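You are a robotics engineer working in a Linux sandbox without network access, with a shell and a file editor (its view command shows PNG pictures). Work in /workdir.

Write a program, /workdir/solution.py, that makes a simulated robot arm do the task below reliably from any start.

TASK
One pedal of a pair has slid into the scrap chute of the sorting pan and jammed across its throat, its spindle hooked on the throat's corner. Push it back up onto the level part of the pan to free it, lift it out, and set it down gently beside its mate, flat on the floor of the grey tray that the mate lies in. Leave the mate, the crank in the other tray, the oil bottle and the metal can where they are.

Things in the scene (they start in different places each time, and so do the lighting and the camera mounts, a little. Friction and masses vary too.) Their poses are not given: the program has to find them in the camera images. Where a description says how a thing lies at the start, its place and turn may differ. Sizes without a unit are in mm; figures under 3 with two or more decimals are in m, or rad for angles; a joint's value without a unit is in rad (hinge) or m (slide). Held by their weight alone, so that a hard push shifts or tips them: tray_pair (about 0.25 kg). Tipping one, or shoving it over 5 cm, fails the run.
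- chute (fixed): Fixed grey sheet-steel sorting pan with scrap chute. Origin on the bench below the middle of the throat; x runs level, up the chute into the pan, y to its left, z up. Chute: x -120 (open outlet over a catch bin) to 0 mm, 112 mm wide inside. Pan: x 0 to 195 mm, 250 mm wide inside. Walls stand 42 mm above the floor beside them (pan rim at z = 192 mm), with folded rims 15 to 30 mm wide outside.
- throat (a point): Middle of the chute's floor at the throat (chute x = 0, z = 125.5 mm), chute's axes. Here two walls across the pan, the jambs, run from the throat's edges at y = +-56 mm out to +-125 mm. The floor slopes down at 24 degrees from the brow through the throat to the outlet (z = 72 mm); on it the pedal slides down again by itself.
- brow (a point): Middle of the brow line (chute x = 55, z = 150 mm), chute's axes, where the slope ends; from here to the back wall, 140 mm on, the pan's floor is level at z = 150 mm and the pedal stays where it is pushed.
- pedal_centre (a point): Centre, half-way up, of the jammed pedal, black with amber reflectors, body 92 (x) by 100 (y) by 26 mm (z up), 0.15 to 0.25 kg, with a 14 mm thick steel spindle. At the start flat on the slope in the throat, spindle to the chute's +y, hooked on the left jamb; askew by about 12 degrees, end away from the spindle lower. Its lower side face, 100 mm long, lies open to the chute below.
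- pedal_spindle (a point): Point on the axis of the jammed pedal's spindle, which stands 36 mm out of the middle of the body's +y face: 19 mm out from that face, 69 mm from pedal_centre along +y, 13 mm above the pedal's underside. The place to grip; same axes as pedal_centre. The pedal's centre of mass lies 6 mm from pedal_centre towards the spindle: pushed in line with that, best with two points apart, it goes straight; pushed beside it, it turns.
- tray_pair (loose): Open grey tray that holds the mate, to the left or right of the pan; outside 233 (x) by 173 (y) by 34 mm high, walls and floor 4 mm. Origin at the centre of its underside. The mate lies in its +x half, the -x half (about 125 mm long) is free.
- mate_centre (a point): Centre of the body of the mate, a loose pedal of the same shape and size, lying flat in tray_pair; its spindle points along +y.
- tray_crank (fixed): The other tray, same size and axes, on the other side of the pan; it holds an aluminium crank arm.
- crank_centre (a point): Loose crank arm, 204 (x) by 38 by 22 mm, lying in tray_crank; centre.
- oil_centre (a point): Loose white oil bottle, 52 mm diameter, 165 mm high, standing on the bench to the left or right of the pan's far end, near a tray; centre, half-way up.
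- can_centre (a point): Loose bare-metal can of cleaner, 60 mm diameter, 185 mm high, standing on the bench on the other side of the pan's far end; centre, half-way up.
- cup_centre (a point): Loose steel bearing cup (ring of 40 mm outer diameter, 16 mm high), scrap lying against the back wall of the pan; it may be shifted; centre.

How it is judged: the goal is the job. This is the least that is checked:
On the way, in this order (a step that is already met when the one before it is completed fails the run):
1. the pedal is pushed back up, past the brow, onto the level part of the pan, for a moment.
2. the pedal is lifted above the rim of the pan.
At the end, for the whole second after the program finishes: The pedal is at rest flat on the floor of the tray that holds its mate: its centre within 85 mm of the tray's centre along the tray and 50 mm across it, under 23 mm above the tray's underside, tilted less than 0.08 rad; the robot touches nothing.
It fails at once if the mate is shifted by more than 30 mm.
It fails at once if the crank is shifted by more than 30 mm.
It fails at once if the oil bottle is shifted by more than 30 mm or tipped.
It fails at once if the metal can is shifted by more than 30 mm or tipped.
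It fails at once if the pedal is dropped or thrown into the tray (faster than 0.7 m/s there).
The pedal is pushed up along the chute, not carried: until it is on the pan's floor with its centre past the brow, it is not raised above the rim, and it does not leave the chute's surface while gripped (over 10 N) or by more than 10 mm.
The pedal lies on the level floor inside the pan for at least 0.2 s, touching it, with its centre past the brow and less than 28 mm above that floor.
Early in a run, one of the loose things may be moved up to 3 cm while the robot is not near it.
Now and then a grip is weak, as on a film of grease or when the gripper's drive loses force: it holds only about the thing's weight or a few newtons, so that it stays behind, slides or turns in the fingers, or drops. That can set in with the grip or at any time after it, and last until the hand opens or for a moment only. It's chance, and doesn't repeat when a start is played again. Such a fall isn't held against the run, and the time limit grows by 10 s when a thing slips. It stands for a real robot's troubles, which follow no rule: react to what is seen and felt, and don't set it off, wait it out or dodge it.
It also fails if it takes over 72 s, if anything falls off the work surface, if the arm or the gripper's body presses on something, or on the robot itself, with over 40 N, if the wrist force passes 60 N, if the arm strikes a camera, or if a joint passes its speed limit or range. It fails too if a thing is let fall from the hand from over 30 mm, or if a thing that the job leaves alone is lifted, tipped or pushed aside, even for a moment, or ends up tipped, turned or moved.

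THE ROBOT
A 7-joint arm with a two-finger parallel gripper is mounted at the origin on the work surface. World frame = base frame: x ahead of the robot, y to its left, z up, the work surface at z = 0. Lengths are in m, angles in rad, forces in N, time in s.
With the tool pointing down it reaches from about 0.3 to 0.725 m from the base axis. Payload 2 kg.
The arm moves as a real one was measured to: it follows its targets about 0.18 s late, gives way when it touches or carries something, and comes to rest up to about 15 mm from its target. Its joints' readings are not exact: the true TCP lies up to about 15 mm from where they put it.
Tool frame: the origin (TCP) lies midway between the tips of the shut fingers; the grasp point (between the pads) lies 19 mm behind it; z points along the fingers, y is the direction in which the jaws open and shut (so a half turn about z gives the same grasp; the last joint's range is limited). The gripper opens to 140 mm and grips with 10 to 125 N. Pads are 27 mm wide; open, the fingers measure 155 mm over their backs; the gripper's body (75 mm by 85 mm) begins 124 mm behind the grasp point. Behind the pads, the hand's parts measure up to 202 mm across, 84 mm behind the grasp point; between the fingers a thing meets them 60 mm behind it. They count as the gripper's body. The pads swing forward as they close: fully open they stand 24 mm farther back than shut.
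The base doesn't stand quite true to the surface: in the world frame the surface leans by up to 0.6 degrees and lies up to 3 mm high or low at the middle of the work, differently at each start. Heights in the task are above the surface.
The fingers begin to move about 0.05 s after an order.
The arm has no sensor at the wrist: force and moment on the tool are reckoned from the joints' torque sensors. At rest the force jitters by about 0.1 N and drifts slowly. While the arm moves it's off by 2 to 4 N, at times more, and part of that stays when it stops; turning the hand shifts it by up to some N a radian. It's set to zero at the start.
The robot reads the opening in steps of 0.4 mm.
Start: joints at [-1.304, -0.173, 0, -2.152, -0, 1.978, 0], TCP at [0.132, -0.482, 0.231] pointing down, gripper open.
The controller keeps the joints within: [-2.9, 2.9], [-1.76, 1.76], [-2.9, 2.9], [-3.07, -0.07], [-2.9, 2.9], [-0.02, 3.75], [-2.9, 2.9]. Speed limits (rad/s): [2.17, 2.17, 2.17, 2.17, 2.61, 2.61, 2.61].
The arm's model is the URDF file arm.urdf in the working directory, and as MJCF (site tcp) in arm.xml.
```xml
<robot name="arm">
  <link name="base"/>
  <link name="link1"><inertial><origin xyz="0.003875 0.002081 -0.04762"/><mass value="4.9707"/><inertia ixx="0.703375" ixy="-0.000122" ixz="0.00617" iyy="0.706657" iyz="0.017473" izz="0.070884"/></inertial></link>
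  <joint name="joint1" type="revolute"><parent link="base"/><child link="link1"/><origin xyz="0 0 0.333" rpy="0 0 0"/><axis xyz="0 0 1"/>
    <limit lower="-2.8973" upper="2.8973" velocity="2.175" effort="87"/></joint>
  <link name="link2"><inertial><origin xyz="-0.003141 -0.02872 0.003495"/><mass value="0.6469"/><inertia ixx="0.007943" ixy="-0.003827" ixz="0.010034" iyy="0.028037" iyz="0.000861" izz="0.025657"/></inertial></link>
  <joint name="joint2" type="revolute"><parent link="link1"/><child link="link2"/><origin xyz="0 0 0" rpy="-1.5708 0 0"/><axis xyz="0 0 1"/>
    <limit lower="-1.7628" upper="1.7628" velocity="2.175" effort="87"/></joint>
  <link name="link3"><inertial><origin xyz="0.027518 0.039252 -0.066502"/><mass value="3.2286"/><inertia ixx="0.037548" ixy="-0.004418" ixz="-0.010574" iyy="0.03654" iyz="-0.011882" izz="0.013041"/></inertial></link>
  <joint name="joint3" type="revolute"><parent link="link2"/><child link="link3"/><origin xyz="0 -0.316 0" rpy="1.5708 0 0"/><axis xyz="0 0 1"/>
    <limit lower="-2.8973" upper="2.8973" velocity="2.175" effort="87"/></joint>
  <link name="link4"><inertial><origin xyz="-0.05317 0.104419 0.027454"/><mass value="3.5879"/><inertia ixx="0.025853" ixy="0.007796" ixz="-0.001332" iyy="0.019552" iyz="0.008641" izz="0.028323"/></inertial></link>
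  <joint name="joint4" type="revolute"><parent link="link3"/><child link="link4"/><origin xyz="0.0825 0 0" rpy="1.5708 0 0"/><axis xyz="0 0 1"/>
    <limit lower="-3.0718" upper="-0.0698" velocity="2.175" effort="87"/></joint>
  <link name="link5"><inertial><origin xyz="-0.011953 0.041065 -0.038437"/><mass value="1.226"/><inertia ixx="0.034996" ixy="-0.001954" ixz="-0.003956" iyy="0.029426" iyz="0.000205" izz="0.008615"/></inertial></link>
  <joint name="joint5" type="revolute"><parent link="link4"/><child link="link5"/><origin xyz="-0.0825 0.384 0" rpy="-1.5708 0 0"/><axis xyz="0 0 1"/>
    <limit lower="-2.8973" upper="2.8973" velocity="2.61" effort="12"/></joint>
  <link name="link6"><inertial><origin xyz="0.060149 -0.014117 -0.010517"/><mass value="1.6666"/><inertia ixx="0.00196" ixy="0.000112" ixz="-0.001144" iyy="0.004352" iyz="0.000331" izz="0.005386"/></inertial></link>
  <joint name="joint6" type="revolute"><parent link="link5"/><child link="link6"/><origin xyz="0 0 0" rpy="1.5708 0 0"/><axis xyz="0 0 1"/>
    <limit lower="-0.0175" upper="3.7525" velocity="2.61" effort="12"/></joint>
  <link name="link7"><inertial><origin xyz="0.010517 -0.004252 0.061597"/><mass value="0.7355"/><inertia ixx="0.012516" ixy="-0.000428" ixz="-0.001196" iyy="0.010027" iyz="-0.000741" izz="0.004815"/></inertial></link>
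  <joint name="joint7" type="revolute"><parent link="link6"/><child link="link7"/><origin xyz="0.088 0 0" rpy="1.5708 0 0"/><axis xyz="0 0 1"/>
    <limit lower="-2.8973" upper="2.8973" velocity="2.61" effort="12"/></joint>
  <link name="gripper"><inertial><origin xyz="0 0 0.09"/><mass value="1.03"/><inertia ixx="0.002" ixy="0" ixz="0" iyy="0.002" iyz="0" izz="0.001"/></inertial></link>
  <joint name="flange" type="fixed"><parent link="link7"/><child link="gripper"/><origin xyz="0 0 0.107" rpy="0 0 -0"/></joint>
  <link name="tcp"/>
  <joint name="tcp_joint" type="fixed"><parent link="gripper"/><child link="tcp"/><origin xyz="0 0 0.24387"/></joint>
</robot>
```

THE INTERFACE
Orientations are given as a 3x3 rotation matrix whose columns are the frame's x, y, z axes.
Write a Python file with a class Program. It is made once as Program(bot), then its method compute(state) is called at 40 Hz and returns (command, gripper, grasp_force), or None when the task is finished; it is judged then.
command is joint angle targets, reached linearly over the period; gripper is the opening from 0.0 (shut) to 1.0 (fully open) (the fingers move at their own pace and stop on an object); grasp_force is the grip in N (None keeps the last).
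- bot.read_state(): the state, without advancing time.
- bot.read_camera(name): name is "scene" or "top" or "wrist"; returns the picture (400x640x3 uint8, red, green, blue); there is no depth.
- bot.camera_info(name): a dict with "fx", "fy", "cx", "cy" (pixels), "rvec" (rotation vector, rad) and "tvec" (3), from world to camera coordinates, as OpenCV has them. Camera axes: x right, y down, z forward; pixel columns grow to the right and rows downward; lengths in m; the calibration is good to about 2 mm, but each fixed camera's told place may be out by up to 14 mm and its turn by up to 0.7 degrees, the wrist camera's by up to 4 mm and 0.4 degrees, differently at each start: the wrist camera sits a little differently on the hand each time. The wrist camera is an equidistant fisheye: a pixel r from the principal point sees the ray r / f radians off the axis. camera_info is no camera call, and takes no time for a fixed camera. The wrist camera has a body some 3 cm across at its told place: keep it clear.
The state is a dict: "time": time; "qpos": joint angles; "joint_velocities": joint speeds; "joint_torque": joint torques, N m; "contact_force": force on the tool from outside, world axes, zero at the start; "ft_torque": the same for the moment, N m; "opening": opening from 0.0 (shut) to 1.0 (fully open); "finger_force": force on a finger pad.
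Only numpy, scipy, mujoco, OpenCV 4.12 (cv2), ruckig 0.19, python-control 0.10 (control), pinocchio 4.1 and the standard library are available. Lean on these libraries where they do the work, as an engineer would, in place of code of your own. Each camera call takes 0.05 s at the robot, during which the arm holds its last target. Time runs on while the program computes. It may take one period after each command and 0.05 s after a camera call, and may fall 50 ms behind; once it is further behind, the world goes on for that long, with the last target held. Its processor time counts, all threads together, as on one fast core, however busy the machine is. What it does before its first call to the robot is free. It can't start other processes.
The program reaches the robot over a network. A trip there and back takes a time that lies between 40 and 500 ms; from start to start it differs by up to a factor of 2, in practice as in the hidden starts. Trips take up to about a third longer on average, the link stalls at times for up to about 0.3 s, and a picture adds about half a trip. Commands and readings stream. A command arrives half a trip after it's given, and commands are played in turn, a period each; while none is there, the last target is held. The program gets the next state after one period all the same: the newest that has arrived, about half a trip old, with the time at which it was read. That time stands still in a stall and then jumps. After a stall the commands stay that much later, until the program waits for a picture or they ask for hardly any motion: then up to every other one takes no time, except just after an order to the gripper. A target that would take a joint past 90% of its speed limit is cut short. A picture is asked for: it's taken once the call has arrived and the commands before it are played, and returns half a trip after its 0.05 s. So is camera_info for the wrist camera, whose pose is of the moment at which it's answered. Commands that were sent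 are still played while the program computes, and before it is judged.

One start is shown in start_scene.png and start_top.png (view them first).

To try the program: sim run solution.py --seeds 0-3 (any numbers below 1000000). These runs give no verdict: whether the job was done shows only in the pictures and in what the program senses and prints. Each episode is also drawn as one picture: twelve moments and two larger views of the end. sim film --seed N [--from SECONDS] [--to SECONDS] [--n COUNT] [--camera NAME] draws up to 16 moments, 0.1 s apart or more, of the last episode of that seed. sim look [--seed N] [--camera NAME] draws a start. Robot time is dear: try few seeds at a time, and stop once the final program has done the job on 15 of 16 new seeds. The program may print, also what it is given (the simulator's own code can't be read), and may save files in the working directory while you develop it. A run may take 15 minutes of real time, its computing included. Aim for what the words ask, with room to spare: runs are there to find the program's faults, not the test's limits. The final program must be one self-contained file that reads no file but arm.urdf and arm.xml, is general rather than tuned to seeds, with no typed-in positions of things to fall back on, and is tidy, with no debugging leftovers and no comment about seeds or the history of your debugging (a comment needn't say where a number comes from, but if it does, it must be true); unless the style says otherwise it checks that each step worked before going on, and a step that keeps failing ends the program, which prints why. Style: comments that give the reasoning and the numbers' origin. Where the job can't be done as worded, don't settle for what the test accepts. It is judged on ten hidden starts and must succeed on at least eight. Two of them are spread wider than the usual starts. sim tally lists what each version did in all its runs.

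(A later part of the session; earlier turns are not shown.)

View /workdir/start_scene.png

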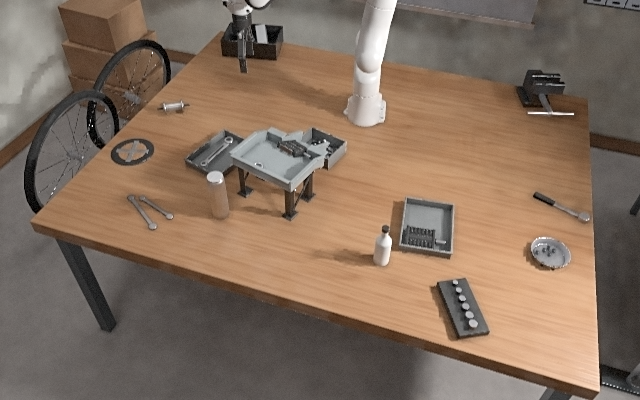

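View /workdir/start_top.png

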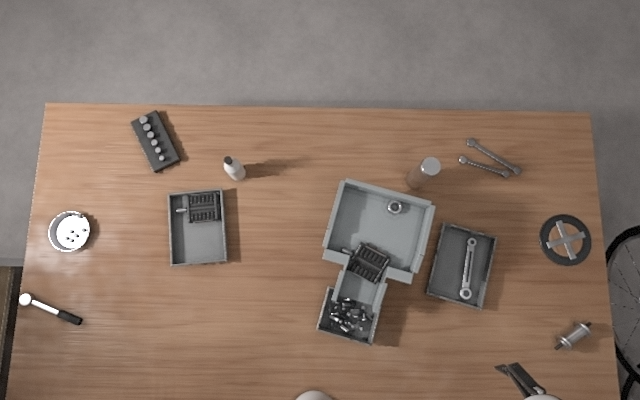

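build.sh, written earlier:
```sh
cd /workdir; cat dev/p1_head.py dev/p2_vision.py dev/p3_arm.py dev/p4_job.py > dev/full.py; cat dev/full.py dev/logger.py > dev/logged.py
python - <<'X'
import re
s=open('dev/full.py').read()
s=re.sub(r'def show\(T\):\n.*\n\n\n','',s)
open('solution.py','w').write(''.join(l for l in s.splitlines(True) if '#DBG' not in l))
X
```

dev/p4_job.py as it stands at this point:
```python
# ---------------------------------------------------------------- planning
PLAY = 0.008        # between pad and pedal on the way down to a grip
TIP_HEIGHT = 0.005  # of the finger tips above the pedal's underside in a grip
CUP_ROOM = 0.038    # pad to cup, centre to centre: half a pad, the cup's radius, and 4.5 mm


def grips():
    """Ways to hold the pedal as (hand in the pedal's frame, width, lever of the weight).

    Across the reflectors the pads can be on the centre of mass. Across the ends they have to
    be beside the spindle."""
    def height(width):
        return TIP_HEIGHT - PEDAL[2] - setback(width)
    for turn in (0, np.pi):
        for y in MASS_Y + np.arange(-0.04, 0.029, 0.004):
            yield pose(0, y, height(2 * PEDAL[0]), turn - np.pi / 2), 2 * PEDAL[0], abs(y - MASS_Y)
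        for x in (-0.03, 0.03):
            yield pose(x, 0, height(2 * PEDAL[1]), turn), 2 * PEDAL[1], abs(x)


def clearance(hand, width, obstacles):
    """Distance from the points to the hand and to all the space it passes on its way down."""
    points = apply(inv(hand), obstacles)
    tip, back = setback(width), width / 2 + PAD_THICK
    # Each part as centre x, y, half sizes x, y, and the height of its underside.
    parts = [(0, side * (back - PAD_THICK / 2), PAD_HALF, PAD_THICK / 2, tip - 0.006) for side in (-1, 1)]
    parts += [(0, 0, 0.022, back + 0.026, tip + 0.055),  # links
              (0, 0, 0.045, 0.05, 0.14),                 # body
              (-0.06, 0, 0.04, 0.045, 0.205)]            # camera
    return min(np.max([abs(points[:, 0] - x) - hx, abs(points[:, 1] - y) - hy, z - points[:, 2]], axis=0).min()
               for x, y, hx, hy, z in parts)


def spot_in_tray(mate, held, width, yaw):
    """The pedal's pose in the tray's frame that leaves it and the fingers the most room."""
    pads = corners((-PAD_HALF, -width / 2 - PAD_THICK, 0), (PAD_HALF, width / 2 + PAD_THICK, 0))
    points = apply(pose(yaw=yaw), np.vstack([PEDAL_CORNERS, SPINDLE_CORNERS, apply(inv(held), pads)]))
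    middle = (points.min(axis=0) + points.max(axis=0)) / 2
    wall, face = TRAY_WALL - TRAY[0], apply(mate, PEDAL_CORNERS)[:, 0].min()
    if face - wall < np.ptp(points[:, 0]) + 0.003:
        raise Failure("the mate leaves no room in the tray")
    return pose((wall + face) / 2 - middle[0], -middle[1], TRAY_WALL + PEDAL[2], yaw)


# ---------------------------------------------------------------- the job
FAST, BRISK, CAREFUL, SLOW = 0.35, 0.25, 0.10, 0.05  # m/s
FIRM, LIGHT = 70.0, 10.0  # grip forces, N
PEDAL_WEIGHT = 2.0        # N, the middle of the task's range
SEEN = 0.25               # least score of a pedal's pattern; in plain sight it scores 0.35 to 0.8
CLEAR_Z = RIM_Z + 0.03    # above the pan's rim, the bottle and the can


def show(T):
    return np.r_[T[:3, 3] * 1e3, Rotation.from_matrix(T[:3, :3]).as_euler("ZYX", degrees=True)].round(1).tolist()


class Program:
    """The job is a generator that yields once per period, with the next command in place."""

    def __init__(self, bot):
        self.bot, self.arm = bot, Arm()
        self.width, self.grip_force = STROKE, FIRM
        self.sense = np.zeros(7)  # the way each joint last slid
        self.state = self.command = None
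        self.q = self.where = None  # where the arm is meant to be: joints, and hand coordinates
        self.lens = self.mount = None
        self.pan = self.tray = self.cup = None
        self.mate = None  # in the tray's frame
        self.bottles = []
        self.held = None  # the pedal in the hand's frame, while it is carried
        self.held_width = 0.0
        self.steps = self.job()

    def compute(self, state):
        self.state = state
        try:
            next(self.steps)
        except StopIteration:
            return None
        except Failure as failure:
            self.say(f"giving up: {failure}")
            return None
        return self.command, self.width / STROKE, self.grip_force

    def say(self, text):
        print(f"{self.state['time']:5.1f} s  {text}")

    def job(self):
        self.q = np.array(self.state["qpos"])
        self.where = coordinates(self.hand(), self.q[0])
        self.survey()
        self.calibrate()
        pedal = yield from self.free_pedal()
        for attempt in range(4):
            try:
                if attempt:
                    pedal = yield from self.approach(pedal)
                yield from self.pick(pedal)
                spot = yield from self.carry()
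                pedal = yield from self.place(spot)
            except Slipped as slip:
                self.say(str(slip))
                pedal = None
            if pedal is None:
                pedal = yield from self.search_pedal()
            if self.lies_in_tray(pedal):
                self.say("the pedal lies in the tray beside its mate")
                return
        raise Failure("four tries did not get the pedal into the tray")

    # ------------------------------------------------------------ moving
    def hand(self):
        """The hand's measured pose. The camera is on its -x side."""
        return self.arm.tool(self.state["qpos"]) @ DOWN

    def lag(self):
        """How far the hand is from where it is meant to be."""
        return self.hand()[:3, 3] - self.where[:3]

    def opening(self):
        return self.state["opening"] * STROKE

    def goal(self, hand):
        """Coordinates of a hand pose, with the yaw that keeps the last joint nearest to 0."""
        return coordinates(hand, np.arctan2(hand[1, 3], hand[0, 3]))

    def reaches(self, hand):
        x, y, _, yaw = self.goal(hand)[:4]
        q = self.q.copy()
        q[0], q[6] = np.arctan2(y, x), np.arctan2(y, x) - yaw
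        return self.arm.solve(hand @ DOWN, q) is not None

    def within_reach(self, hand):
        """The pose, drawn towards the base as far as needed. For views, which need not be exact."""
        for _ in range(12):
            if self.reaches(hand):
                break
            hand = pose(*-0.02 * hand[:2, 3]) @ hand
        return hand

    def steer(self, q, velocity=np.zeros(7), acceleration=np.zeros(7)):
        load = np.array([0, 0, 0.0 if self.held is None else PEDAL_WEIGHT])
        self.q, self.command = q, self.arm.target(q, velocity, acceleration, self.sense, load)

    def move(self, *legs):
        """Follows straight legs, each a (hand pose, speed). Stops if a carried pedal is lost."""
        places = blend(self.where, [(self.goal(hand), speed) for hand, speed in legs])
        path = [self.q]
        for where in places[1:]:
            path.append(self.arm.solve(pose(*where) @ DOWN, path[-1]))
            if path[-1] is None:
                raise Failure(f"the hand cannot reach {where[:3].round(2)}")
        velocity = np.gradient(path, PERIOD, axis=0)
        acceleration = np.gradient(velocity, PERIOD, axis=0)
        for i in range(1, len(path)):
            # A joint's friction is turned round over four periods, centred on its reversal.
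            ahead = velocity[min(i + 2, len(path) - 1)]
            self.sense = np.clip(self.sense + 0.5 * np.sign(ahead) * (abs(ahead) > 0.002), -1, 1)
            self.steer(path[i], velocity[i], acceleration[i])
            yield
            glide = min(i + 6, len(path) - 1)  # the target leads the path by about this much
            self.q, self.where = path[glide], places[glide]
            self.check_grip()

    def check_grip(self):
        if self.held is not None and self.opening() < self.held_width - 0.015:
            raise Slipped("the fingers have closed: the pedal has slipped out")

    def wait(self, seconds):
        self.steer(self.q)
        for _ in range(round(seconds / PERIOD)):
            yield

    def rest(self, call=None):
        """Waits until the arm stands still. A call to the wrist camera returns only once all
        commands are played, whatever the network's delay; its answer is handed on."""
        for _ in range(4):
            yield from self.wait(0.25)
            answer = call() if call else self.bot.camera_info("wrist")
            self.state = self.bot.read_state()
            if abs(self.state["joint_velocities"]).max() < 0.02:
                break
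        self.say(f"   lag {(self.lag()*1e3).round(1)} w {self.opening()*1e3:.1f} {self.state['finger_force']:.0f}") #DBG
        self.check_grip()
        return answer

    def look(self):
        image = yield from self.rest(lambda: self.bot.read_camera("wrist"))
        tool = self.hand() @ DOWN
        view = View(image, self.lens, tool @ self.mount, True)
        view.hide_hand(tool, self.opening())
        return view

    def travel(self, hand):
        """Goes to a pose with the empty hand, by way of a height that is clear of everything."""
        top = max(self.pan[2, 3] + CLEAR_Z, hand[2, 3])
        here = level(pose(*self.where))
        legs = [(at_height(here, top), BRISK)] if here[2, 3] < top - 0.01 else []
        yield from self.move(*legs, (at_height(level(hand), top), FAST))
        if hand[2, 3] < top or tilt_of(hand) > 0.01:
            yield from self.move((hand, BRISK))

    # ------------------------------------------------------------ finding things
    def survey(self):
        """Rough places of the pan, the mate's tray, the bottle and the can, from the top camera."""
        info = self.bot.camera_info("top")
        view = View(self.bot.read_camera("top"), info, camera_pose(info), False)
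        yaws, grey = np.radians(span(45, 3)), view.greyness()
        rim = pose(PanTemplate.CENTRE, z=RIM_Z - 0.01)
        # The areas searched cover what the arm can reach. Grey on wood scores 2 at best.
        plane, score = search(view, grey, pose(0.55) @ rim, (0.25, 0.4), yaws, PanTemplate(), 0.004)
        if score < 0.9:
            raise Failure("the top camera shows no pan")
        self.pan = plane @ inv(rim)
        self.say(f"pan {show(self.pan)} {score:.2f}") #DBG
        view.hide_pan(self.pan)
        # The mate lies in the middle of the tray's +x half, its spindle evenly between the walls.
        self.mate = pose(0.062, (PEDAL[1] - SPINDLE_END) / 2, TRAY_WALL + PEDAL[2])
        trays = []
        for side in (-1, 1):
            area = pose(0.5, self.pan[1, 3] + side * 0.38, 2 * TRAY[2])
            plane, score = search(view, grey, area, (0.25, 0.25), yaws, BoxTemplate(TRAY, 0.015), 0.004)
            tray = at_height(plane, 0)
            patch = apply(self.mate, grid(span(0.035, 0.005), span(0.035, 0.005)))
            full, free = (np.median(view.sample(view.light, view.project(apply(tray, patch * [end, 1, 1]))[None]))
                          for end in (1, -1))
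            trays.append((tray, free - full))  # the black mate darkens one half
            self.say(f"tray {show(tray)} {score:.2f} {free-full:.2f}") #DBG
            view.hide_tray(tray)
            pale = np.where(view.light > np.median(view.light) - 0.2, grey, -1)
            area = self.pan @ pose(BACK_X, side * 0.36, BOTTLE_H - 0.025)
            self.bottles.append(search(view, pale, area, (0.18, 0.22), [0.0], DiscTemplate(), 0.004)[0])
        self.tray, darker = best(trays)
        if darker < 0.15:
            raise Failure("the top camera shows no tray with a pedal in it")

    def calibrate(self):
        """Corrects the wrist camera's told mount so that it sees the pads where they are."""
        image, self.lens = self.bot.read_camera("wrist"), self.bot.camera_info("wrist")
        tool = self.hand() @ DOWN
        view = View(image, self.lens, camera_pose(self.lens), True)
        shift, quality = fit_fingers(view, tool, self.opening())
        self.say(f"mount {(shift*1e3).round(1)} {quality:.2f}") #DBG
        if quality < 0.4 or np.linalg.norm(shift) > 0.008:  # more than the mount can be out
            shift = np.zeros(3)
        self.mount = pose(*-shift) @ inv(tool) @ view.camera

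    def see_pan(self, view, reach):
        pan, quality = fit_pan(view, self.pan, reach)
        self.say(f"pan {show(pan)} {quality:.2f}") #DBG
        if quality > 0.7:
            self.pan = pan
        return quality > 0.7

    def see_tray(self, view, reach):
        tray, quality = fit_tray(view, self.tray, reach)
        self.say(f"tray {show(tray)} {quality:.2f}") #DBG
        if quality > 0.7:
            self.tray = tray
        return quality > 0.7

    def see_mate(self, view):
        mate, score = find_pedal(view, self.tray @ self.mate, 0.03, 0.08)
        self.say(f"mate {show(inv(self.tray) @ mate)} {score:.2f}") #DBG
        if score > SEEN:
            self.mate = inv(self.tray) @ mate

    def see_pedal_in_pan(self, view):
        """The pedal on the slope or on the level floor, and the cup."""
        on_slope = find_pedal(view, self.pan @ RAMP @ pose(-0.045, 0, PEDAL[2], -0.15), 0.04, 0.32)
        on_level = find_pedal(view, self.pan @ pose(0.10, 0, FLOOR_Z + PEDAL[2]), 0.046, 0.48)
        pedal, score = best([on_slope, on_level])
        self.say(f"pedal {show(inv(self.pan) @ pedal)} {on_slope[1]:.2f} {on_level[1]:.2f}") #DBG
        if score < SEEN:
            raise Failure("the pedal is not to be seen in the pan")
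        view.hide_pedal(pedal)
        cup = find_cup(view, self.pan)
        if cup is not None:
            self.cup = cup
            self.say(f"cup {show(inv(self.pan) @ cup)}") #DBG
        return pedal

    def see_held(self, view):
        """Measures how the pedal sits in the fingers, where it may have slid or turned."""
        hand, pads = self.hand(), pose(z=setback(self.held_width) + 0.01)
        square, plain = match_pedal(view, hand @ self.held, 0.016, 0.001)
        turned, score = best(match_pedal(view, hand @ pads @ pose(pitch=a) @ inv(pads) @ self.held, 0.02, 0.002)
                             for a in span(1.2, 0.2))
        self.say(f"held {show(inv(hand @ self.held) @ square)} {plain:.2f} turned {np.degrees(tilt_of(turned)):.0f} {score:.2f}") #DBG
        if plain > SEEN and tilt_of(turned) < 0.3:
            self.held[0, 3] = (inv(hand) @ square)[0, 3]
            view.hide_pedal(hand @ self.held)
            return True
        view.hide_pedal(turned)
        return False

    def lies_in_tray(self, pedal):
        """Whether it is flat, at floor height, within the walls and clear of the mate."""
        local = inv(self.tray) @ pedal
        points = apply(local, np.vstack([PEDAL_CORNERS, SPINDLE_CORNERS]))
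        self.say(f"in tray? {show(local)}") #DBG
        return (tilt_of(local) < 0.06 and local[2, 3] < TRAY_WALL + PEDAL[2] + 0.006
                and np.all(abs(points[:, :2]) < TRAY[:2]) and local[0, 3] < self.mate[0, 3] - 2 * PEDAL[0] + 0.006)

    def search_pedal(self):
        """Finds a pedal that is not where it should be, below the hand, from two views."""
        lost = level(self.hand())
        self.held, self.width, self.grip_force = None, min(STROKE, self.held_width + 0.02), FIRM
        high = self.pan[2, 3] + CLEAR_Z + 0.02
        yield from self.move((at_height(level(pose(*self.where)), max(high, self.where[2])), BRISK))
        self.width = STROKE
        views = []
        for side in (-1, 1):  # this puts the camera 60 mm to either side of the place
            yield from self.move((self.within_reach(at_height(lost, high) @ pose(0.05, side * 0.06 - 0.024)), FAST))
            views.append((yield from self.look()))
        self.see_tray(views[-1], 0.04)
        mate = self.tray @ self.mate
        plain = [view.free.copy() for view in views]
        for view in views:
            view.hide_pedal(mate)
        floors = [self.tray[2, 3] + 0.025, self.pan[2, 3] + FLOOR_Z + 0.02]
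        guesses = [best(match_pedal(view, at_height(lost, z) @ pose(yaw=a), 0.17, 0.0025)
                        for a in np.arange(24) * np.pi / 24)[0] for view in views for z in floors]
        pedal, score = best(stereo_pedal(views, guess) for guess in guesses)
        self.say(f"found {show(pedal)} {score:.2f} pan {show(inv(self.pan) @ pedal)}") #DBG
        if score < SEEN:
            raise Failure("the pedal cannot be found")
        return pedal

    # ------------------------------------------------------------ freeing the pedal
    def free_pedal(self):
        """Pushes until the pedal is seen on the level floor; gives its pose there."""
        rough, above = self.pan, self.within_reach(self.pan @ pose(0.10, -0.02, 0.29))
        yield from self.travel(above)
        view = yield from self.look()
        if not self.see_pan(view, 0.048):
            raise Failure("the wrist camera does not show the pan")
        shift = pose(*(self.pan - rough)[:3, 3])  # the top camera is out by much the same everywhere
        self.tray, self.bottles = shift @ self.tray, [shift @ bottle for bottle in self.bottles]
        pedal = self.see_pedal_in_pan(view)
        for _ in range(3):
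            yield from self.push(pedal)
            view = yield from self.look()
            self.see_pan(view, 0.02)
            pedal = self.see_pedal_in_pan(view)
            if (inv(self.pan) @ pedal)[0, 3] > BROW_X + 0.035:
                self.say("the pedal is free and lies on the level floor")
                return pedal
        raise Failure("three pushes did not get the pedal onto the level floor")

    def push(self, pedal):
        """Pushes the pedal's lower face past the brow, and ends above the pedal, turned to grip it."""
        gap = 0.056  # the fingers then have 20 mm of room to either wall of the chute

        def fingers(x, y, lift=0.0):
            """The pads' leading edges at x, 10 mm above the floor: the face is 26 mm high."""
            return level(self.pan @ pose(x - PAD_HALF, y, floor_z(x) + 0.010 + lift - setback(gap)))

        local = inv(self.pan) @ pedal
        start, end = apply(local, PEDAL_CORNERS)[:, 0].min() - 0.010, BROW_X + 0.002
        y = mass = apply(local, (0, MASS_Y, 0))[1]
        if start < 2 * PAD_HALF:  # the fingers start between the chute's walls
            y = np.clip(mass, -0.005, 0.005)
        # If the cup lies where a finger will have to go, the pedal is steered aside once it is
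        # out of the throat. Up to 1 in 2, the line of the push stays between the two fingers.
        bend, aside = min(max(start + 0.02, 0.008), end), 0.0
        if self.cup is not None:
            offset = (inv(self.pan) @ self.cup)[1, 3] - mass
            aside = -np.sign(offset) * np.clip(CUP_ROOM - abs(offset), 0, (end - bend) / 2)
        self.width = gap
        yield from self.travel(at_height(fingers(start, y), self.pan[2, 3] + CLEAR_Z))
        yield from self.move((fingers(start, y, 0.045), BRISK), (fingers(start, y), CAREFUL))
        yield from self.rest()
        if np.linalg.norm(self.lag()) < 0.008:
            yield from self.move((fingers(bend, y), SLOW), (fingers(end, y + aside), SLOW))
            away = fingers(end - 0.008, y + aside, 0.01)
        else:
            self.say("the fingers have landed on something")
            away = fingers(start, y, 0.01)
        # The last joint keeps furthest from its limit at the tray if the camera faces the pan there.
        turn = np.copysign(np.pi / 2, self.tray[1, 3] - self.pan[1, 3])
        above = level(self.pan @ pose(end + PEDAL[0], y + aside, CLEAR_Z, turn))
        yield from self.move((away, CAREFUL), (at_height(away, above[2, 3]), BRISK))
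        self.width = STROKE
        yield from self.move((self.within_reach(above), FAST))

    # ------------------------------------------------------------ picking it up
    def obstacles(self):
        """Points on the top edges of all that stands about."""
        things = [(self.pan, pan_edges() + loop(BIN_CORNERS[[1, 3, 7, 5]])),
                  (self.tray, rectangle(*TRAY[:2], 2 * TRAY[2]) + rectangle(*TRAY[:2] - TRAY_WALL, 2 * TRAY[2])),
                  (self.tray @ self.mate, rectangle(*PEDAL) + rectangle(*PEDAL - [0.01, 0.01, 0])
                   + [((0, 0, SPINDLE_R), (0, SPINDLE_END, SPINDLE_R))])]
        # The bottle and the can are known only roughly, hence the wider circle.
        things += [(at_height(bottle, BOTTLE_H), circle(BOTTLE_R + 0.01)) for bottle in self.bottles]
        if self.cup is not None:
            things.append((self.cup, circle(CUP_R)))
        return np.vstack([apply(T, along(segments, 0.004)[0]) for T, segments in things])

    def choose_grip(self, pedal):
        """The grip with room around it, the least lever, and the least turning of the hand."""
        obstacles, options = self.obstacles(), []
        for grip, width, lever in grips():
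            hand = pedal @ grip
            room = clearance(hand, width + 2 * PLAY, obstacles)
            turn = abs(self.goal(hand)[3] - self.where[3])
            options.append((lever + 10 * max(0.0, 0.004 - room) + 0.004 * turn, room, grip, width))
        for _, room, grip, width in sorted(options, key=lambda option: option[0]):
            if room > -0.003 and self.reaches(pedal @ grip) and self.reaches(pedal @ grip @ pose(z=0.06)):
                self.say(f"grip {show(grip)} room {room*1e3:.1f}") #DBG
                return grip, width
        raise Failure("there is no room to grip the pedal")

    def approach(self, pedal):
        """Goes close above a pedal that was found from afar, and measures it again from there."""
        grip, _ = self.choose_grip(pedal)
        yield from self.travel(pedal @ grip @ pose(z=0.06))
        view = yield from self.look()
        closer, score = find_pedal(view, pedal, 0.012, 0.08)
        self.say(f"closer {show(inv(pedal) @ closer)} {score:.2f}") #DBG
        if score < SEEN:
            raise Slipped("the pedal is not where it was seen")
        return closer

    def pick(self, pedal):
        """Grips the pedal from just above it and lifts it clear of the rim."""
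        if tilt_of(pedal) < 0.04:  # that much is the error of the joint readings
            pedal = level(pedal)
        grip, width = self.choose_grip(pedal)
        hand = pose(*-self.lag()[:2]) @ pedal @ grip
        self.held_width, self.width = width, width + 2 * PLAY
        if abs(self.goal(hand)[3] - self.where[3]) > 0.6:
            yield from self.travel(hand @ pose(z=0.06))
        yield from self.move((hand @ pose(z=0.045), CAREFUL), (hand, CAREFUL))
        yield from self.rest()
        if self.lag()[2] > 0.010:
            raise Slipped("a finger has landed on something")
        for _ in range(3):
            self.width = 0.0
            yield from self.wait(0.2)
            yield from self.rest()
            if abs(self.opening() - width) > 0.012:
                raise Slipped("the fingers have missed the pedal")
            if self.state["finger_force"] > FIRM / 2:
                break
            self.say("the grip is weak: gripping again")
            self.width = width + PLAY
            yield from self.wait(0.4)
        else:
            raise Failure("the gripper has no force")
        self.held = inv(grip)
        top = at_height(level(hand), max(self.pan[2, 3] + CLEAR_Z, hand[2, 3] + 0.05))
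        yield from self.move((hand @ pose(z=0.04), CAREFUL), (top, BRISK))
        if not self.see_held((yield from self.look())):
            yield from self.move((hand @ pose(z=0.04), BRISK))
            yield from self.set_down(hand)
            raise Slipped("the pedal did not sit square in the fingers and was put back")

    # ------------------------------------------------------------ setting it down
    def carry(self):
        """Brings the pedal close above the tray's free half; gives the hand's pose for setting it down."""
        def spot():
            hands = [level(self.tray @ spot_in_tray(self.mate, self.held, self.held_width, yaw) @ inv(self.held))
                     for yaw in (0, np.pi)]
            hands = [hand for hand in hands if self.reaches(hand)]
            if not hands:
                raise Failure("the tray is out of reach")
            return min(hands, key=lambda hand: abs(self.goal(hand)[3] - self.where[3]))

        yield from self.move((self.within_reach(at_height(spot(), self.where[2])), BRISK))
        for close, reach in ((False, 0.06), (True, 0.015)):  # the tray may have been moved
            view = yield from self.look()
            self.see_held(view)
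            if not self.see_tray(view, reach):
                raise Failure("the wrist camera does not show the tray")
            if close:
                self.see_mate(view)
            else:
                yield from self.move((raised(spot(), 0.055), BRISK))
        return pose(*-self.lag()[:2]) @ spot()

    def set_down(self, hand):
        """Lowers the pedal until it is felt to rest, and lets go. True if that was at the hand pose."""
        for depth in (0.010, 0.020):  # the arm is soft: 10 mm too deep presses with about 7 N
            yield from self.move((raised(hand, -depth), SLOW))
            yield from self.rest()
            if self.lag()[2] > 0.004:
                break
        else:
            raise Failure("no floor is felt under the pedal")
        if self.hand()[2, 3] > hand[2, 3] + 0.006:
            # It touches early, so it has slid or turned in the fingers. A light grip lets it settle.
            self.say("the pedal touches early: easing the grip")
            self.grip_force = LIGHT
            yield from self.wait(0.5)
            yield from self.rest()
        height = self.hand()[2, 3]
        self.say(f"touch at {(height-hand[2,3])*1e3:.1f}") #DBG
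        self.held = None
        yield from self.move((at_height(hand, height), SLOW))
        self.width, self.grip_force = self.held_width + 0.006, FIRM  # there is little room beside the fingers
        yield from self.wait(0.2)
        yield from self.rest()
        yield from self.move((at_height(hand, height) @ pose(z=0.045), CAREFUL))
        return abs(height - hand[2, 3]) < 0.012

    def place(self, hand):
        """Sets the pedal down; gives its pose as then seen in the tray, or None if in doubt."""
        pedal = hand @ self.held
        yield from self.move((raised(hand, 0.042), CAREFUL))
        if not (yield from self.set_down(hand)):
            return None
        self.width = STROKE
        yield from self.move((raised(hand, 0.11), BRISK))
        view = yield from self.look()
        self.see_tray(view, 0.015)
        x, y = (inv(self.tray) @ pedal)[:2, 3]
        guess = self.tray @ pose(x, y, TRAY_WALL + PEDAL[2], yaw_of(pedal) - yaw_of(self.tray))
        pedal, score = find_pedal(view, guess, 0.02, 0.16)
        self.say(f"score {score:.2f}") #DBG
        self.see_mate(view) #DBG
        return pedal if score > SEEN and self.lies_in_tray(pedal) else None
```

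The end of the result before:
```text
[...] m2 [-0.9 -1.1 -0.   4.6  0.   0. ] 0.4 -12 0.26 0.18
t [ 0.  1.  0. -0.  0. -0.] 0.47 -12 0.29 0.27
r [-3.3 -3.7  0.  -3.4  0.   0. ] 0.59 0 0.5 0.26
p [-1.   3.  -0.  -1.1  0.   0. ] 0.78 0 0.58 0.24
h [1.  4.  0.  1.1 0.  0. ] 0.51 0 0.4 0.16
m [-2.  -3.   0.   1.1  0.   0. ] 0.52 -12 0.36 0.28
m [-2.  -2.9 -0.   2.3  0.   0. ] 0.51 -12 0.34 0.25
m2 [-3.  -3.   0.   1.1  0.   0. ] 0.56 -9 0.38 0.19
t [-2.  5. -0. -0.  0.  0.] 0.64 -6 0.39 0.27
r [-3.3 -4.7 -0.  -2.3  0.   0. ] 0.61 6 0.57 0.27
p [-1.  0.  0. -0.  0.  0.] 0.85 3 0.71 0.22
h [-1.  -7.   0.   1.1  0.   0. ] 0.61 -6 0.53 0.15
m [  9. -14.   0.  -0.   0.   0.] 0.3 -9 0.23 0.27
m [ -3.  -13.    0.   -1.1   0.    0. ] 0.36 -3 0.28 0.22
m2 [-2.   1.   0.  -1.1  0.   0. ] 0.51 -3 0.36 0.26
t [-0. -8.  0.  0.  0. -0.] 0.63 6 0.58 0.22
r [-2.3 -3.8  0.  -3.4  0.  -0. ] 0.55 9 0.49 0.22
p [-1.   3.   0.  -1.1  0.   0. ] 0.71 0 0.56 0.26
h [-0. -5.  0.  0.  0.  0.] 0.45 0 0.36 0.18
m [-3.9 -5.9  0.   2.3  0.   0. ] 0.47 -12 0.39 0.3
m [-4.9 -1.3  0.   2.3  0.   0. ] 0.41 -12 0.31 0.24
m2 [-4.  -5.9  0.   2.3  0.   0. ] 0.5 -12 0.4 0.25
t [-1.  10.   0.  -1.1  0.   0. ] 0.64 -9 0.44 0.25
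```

```bash
cd /workdir; python - <<'E'
s=open('dev/p4_job.py').read()
s=s.replace('''        mate, score = find_pedal(view, self.tray @ self.mate, 0.03, 0.08)
''','''        """Measures the mate. Half hidden by a finger it can match at a wrong place, so a match
        far from the expected one has to be clearly better."""
        near, far = (find_pedal(view, self.tray @ self.mate, reach, 0.08) for reach in (0.006, 0.034))
        mate, score = far if far[1] > near[1] + 0.1 else near
''').replace("self.mate = pose(0.062,","self.mate = pose(0.060,")
s=s.replace("        plain = [view.free.copy() for view in views]\n","")
open('dev/p4_job.py','w').write(s)
E
sh dev/build.sh; sim run dev/logged.py --seeds 7-10 | grep -v "^$"
```

```text
seed 7: ran (29.67 s, 0.71 s of it while the program computed)
  peaks (forces smoothed over 0.04 s; joint_speed as a share of its limit): {'wrist_N': 7.01, 'joint_speed': 0.61}
  printed:
      0.0 s  pan [554.2, 76.2, 0.0, -6.0, 0.0, 0.0] 1.59
      0.0 s  tray [568.0, -403.8, 0.0, 0.0, 0.0, 0.0] 1.32 0.74
      0.0 s  tray [416.0, 468.2, 0.0, 12.0, 0.0, 0.0] 0.96 -0.03
      0.0 s  mount [ 2.3  0.8 -2.9] 0.65
      3.8 s     lag [0.1 1.4 0.1] w 140.0 0
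      3.8 s  pan [557.3, 69.2, 7.8, -8.2, -0.7, -0.2] 0.94
      3.8 s  pedal [-3.7, -6.2, 138.1, -16.9, -23.1, 6.8] 0.62 0.17
      3.8 s  cup [170.0, -36.0, 166.0, -0.0, 0.0, -0.0]
      6.8 s     lag [0.  0.4 0.2] w 56.0 0
     13.5 s     lag [-0.9  0.1  0.1] w 140.0 0
     13.5 s  pan [557.6, 70.0, 6.4, -8.1, -0.8, -0.7] 0.91
     13.5 s  pedal [103.0, 7.0, 163.0, 0.0, 0.0, 0.0] 0.18 0.71
     13.5 s  cup [170.0, -36.0, 166.0, 0.0, 0.0, 0.0]
     13.5 s  the pedal is free and lies on the level floor
     13.5 s  grip [0.0, 6.0, -16.7, -90.0, 0.0, 0.0] room 16.1
     15.4 s     lag [-1.8  0.4  0.1] w 108.1 0
     15.9 s     lag [-1.7  0.5  0.7] w 89.0 76
     17.6 s     lag [-1.   0.5  0.7] w 89.0 75
     17.6 s  held [-0.0, 3.0, 0.0, 0.0, 0.0, -0.0] 0.50 turned 0 0.52
     20.6 s     lag [-0.3  0.8  1.3] w 89.0 76
     20.6 s  held [0.0, 1.0, 0.0, -0.0, 0.0, -0.0] 0.45 turned 0 0.54
     20.6 s  tray [562.7, -419.8, 9.1, 0.6, -0.0, -0.0] 0.98
     22.1 s     lag [-0.5  1.3  1.2] w 89.0 76
     22.1 s  held [0.0, 0.0, 0.0, -0.0, 0.0, 0.0] 0.48 turned 0 0.55
     22.1 s  tray [564.0, -415.4, 5.2, 1.2, -0.0, -0.0] 0.95
     22.1 s  mate [58.0, -23.0, 17.0, 0.0, 0.0, -0.0] 0.53
     24.8 s     lag [-0.4  1.   9.4] w 89.0 76
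     24.8 s  touch at -0.6
     26.0 s     lag [-0.2  0.9  1.6] w 98.0 0
     28.1 s     lag [-0.3  1.1  1.3] w 140.0 0
     28.1 s  tray [563.1, -417.1, 7.9, 1.2, 0.0, -0.1] 0.99
     28.1 s  score 0.64
     28.1 s  mate [57.0, -25.0, 17.0, -1.1, 0.0, 0.0] 0.60
     28.1 s  in tray? [-49.8, -23.6, 17.0, 0.0, 0.0, 0.0]
     28.1 s  in tray? [-49.8, -23.6, 17.0, 0.0, 0.0, 0.0]
     28.1 s  the pedal lies in the tray beside its mate
    log/r2147243.pkl
seed 8: ran (28.68 s, 0.65 s of it while the program computed)
  peaks (forces smoothed over 0.04 s; joint_speed as a share of its limit): {'wrist_N': 7.64, 'joint_speed': 0.56}
  printed:
      0.0 s  pan [474.5, 41.7, 0.0, 9.0, 0.0, 0.0] 1.63
      0.0 s  tray [504.0, -386.3, 0.0, 3.0, 0.0, 0.0] 1.24 0.07
      0.0 s  tray [468.0, 341.7, 0.0, 6.0, 0.0, 0.0] 1.17 0.71
      0.0 s  mount [ 2.3  1.  -2.7] 0.73
      3.7 s     lag [0.8 1.  0.2] w 140.0 0
      3.7 s  pan [478.9, 39.4, 6.2, 9.4, -0.0, -0.3] 0.90
      3.7 s  pedal [-3.9, -6.0, 138.0, -16.9, -23.1, 6.8] 0.60 0.15
      3.7 s  cup [168.0, -34.0, 166.0, 0.0, 0.0, -0.0]
      6.7 s     lag [0.4 0.1 0. ] w 56.0 0
     13.4 s     lag [0.3 1.1 0.3] w 140.0 0
     13.4 s  pan [480.2, 39.3, 5.6, 9.7, -0.3, -0.4] 0.88
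     13.4 s  pedal [102.0, 6.0, 163.0, 0.0, 0.0, 0.0] 0.16 0.86
     13.4 s  cup [168.0, -36.0, 166.0, 0.0, 0.0, 0.0]
     13.4 s  the pedal is free and lies on the level floor
     13.4 s  grip [0.0, 6.0, -16.7, 90.0, 0.0, 0.0] room 15.1
     15.2 s     lag [-0.5  0.5  0.5] w 108.1 0
     15.8 s     lag [-0.2  0.6  1.1] w 88.7 76
     17.4 s     lag [0.3 0.6 0.5] w 88.7 76
     17.4 s  held [-1.0, 2.0, 0.0, -0.0, 0.0, -0.0] 0.57 turned 0 0.62
     19.5 s     lag [0.8 0.2 0.5] w 88.7 76
     19.5 s  held [-1.0, 1.0, 0.0, -0.0, 0.0, 0.0] 0.54 turned 0 0.61
     19.5 s  tray [477.0, 348.4, 10.0, 5.5, -0.0, -0.0] 1.00
     21.1 s     lag [ 0.6 -0.1  0.7] w 88.7 76
     21.1 s  held [-1.0, 0.0, -0.0, 0.0, 0.0, 0.0] 0.48 turned 11 0.55
     21.1 s  tray [474.0, 350.9, 8.5, 5.9, -0.0, -0.0] 1.00
     21.1 s  mate [60.0, -11.0, 17.0, -1.1, 0.0, 0.0] 0.30
     23.8 s     lag [1.1 0.4 8.6] w 88.7 76
     23.8 s  touch at -1.4
     24.9 s     lag [0.8 0.3 0.8] w 98.0 0
     27.1 s     lag [1.1 0.3 0.7] w 140.0 0
     27.1 s  tray [474.7, 349.8, 9.9, 6.0, -0.0, -0.0] 1.00
     27.1 s  score 0.83
     27.1 s  mate [60.0, -12.0, 17.0, -1.1, 0.0, 0.0] 0.50
     27.1 s  in tray? [-49.9, -18.6, 17.0, -1.2, 0.0, 0.0]
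     27.1 s  in tray? [-49.9, -18.6, 17.0, -1.2, 0.0, 0.0]
     27.1 s  the pedal lies in the tray beside its mate
    log/r2147239.pkl
seed 9: ran (29.77 s, 0.67 s of it while the program computed)
  peaks (forces smoothed over 0.04 s; joint_speed as a share of its limit): {'wrist_N': 6.53, 'joint_speed': 0.64}
  printed:
      0.0 s  pan [566.5, 57.7, 0.0, 9.0, 0.0, 0.0] 1.66
      0.0 s  tray [544.0, -358.3, 0.0, 0.0, 0.0, 0.0] 1.42 -0.04
      0.0 s  tray [480.0, 405.7, 0.0, 9.0, 0.0, 0.0] 1.32 0.60
      0.0 s  mount [ 0.9 -1.8 -2.8] 0.67
      4.0 s     lag [0.1 1.3 0.4] w 140.0 0
      4.0 s  pan [553.7, 37.5, 5.9, 9.1, 0.0, -0.6] 0.88
      4.0 s  pedal [-4.3, -4.9, 137.8, -18.1, -22.9, 7.3] 0.54 0.19
      4.0 s  cup [168.0, -40.0, 166.0, 0.0, 0.0, 0.0]
      7.1 s     lag [0.3 0.5 0.3] w 56.0 0
     13.8 s     lag [-0.2  1.5  0.5] w 140.0 0
     13.8 s  pan [555.4, 37.2, 5.6, 9.5, -0.3, -1.0] 0.93
     13.8 s  pedal [102.0, 4.0, 163.0, -0.0, 0.0, -0.0] 0.13 0.77
     13.8 s  cup [168.0, -40.0, 166.0, -0.0, 0.0, -0.0]
     13.8 s  the pedal is free and lies on the level floor
     13.8 s  grip [0.0, 6.0, -16.7, 90.0, 0.0, 0.0] room 17.1
     15.7 s     lag [-0.9  0.8  0.4] w 108.1 0
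     16.2 s     lag [-0.7  0.9  1.1] w 88.7 76
     17.9 s     lag [0.  0.9 1.4] w 88.7 75
     17.9 s  held [-1.0, 2.0, 0.0, -0.0, 0.0, -0.0] 0.50 turned 11 0.58
     20.3 s     lag [1.  0.2 1.1] w 88.7 75
     20.3 s  held [0.0, 1.0, 0.0, -0.0, 0.0, -0.0] 0.48 turned 0 0.57
     20.3 s  tray [476.8, 396.4, 9.8, 9.0, -0.0, -0.0] 1.00
     22.0 s     lag [ 0.5 -0.3  0.6] w 88.7 75
     22.0 s  held [-1.0, 1.0, -0.0, -0.0, 0.0, 0.0] 0.38 turned 11 0.50
     22.0 s  tray [474.3, 399.4, 8.2, 9.2, -0.0, -0.0] 0.95
     22.0 s  mate [57.0, -18.2, 17.0, 4.6, 0.0, 0.0] 0.23
     24.6 s     lag [1.1 0.3 8.7] w 88.7 76
     24.6 s  touch at -1.3
     25.9 s     lag [0.8 0.2 0.9] w 98.0 0
     28.2 s     lag [1.  0.1 0.7] w 140.0 0
     28.2 s  tray [475.0, 397.8, 8.3, 9.2, -0.0, -0.0] 0.99
     28.2 s  score 0.58
     28.2 s  mate [57.9, -17.2, 17.0, 3.4, 0.0, 0.0] 0.47
     28.2 s  in tray? [-48.1, -20.0, 17.0, 0.1, 0.0, 0.0]
     28.2 s  in tray? [-48.1, -20.0, 17.0, 0.1, 0.0, 0.0]
     28.2 s  the pedal lies in the tray beside its mate
    log/r2147244.pkl
seed 10: ran (29.48 s, 0.6 s of it while the program computed)
  peaks (forces smoothed over 0.04 s; joint_speed as a share of its limit): {'wrist_N': 10.1, 'joint_speed': 0.6}
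  printed:
      0.0 s  pan [526.9, -39.7, 0.0, -12.0, 0.0, 0.0] 1.58
      0.0 s  tray [472.0, -311.7, 0.0, 6.0, 0.0, 0.0] 1.44 0.97
      0.0 s  tray [484.0, 408.3, 0.0, -9.0, 0.0, 0.0] 1.19 0.01
      0.0 s  mount [ 3.6  2.6 -0.4] 0.67
      3.7 s     lag [0.6 1.6 0.3] w 140.0 0
      3.7 s  pan [528.4, -58.4, 7.6, -10.8, -0.2, -0.4] 0.90
      3.7 s  pedal [-4.9, -5.8, 137.6, -16.9, -23.1, 6.8] 0.58 0.15
      3.7 s  cup [168.0, 24.0, 166.0, 0.0, 0.0, 0.0]
      6.8 s     lag [0.1 0.4 0.2] w 56.0 0
     13.6 s     lag [-0.8  0.3  0.3] w 140.0 0
     13.6 s  pan [528.0, -56.8, 5.9, -10.6, -0.2, -0.9] 0.90
     13.6 s  pedal [103.0, -3.0, 163.0, -1.1, 0.0, 0.0] 0.17 0.72
     13.6 s  cup [170.0, 24.0, 166.0, 0.0, 0.0, -0.0]
     13.6 s  the pedal is free and lies on the level floor
     13.6 s  grip [0.0, -10.0, -16.7, -90.0, 0.0, 0.0] room 5.5
     15.5 s     lag [-1.4  1.3  0.2] w 108.1 0
     16.0 s     lag [-1.2  1.3  0.8] w 89.0 75
     17.7 s     lag [-0.6  1.2  1.1] w 89.0 75
     17.7 s  held [-0.0, 3.0, 0.0, -0.0, 0.0, 0.0] 0.53 turned 0 0.59
     20.1 s     lag [0.1 0.5 1.6] w 89.0 75
     20.1 s  held [0.0, 0.0, 0.0, 0.0, 0.0, 0.0] 0.52 turned 0 0.63
     20.1 s  tray [471.7, -328.0, 10.0, 6.0, -0.0, -0.0] 1.00
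     21.7 s     lag [-0.6  0.1  1.3] w 89.0 75
     21.7 s  held [-0.0, 0.0, 0.0, -0.0, 0.0, -0.0] 0.57 turned 0 0.65
     21.7 s  tray [473.7, -324.4, 7.0, 6.3, -0.0, -0.0] 1.00
     21.7 s  mate [57.8, -15.2, 17.0, 4.6, 0.0, 0.0] 0.62
     24.4 s     lag [-0.   0.6 10. ] w 89.0 75
     24.4 s  touch at 0.0
     25.7 s     lag [-0.   0.6  1.1] w 98.0 0
     27.9 s     lag [0.2 0.7 0.9] w 140.0 0
     27.9 s  tray [473.1, -325.7, 8.9, 6.6, 0.0, -0.1] 1.00
     27.9 s  score 0.67
     27.9 s  mate [56.8, -15.2, 17.0, 3.4, 0.0, 0.0] 0.60
     27.9 s  in tray? [-53.0, -21.8, 17.0, -0.2, 0.0, 0.0]
     27.9 s  in tray? [-53.0, -21.8, 17.0, -0.2, 0.0, 0.0]
     27.9 s  the pedal lies in the tray beside its mate
    log/r2147232.pkl
seed 7 drawn, picture: /workdir/pics/film_9_7.png
seed 8 drawn, picture: /workdir/pics/film_9_8.png
seed 9 drawn, picture: /workdir/pics/film_9_9.png
seed 10 drawn, picture: /workdir/pics/film_9_10.png
4 run
```

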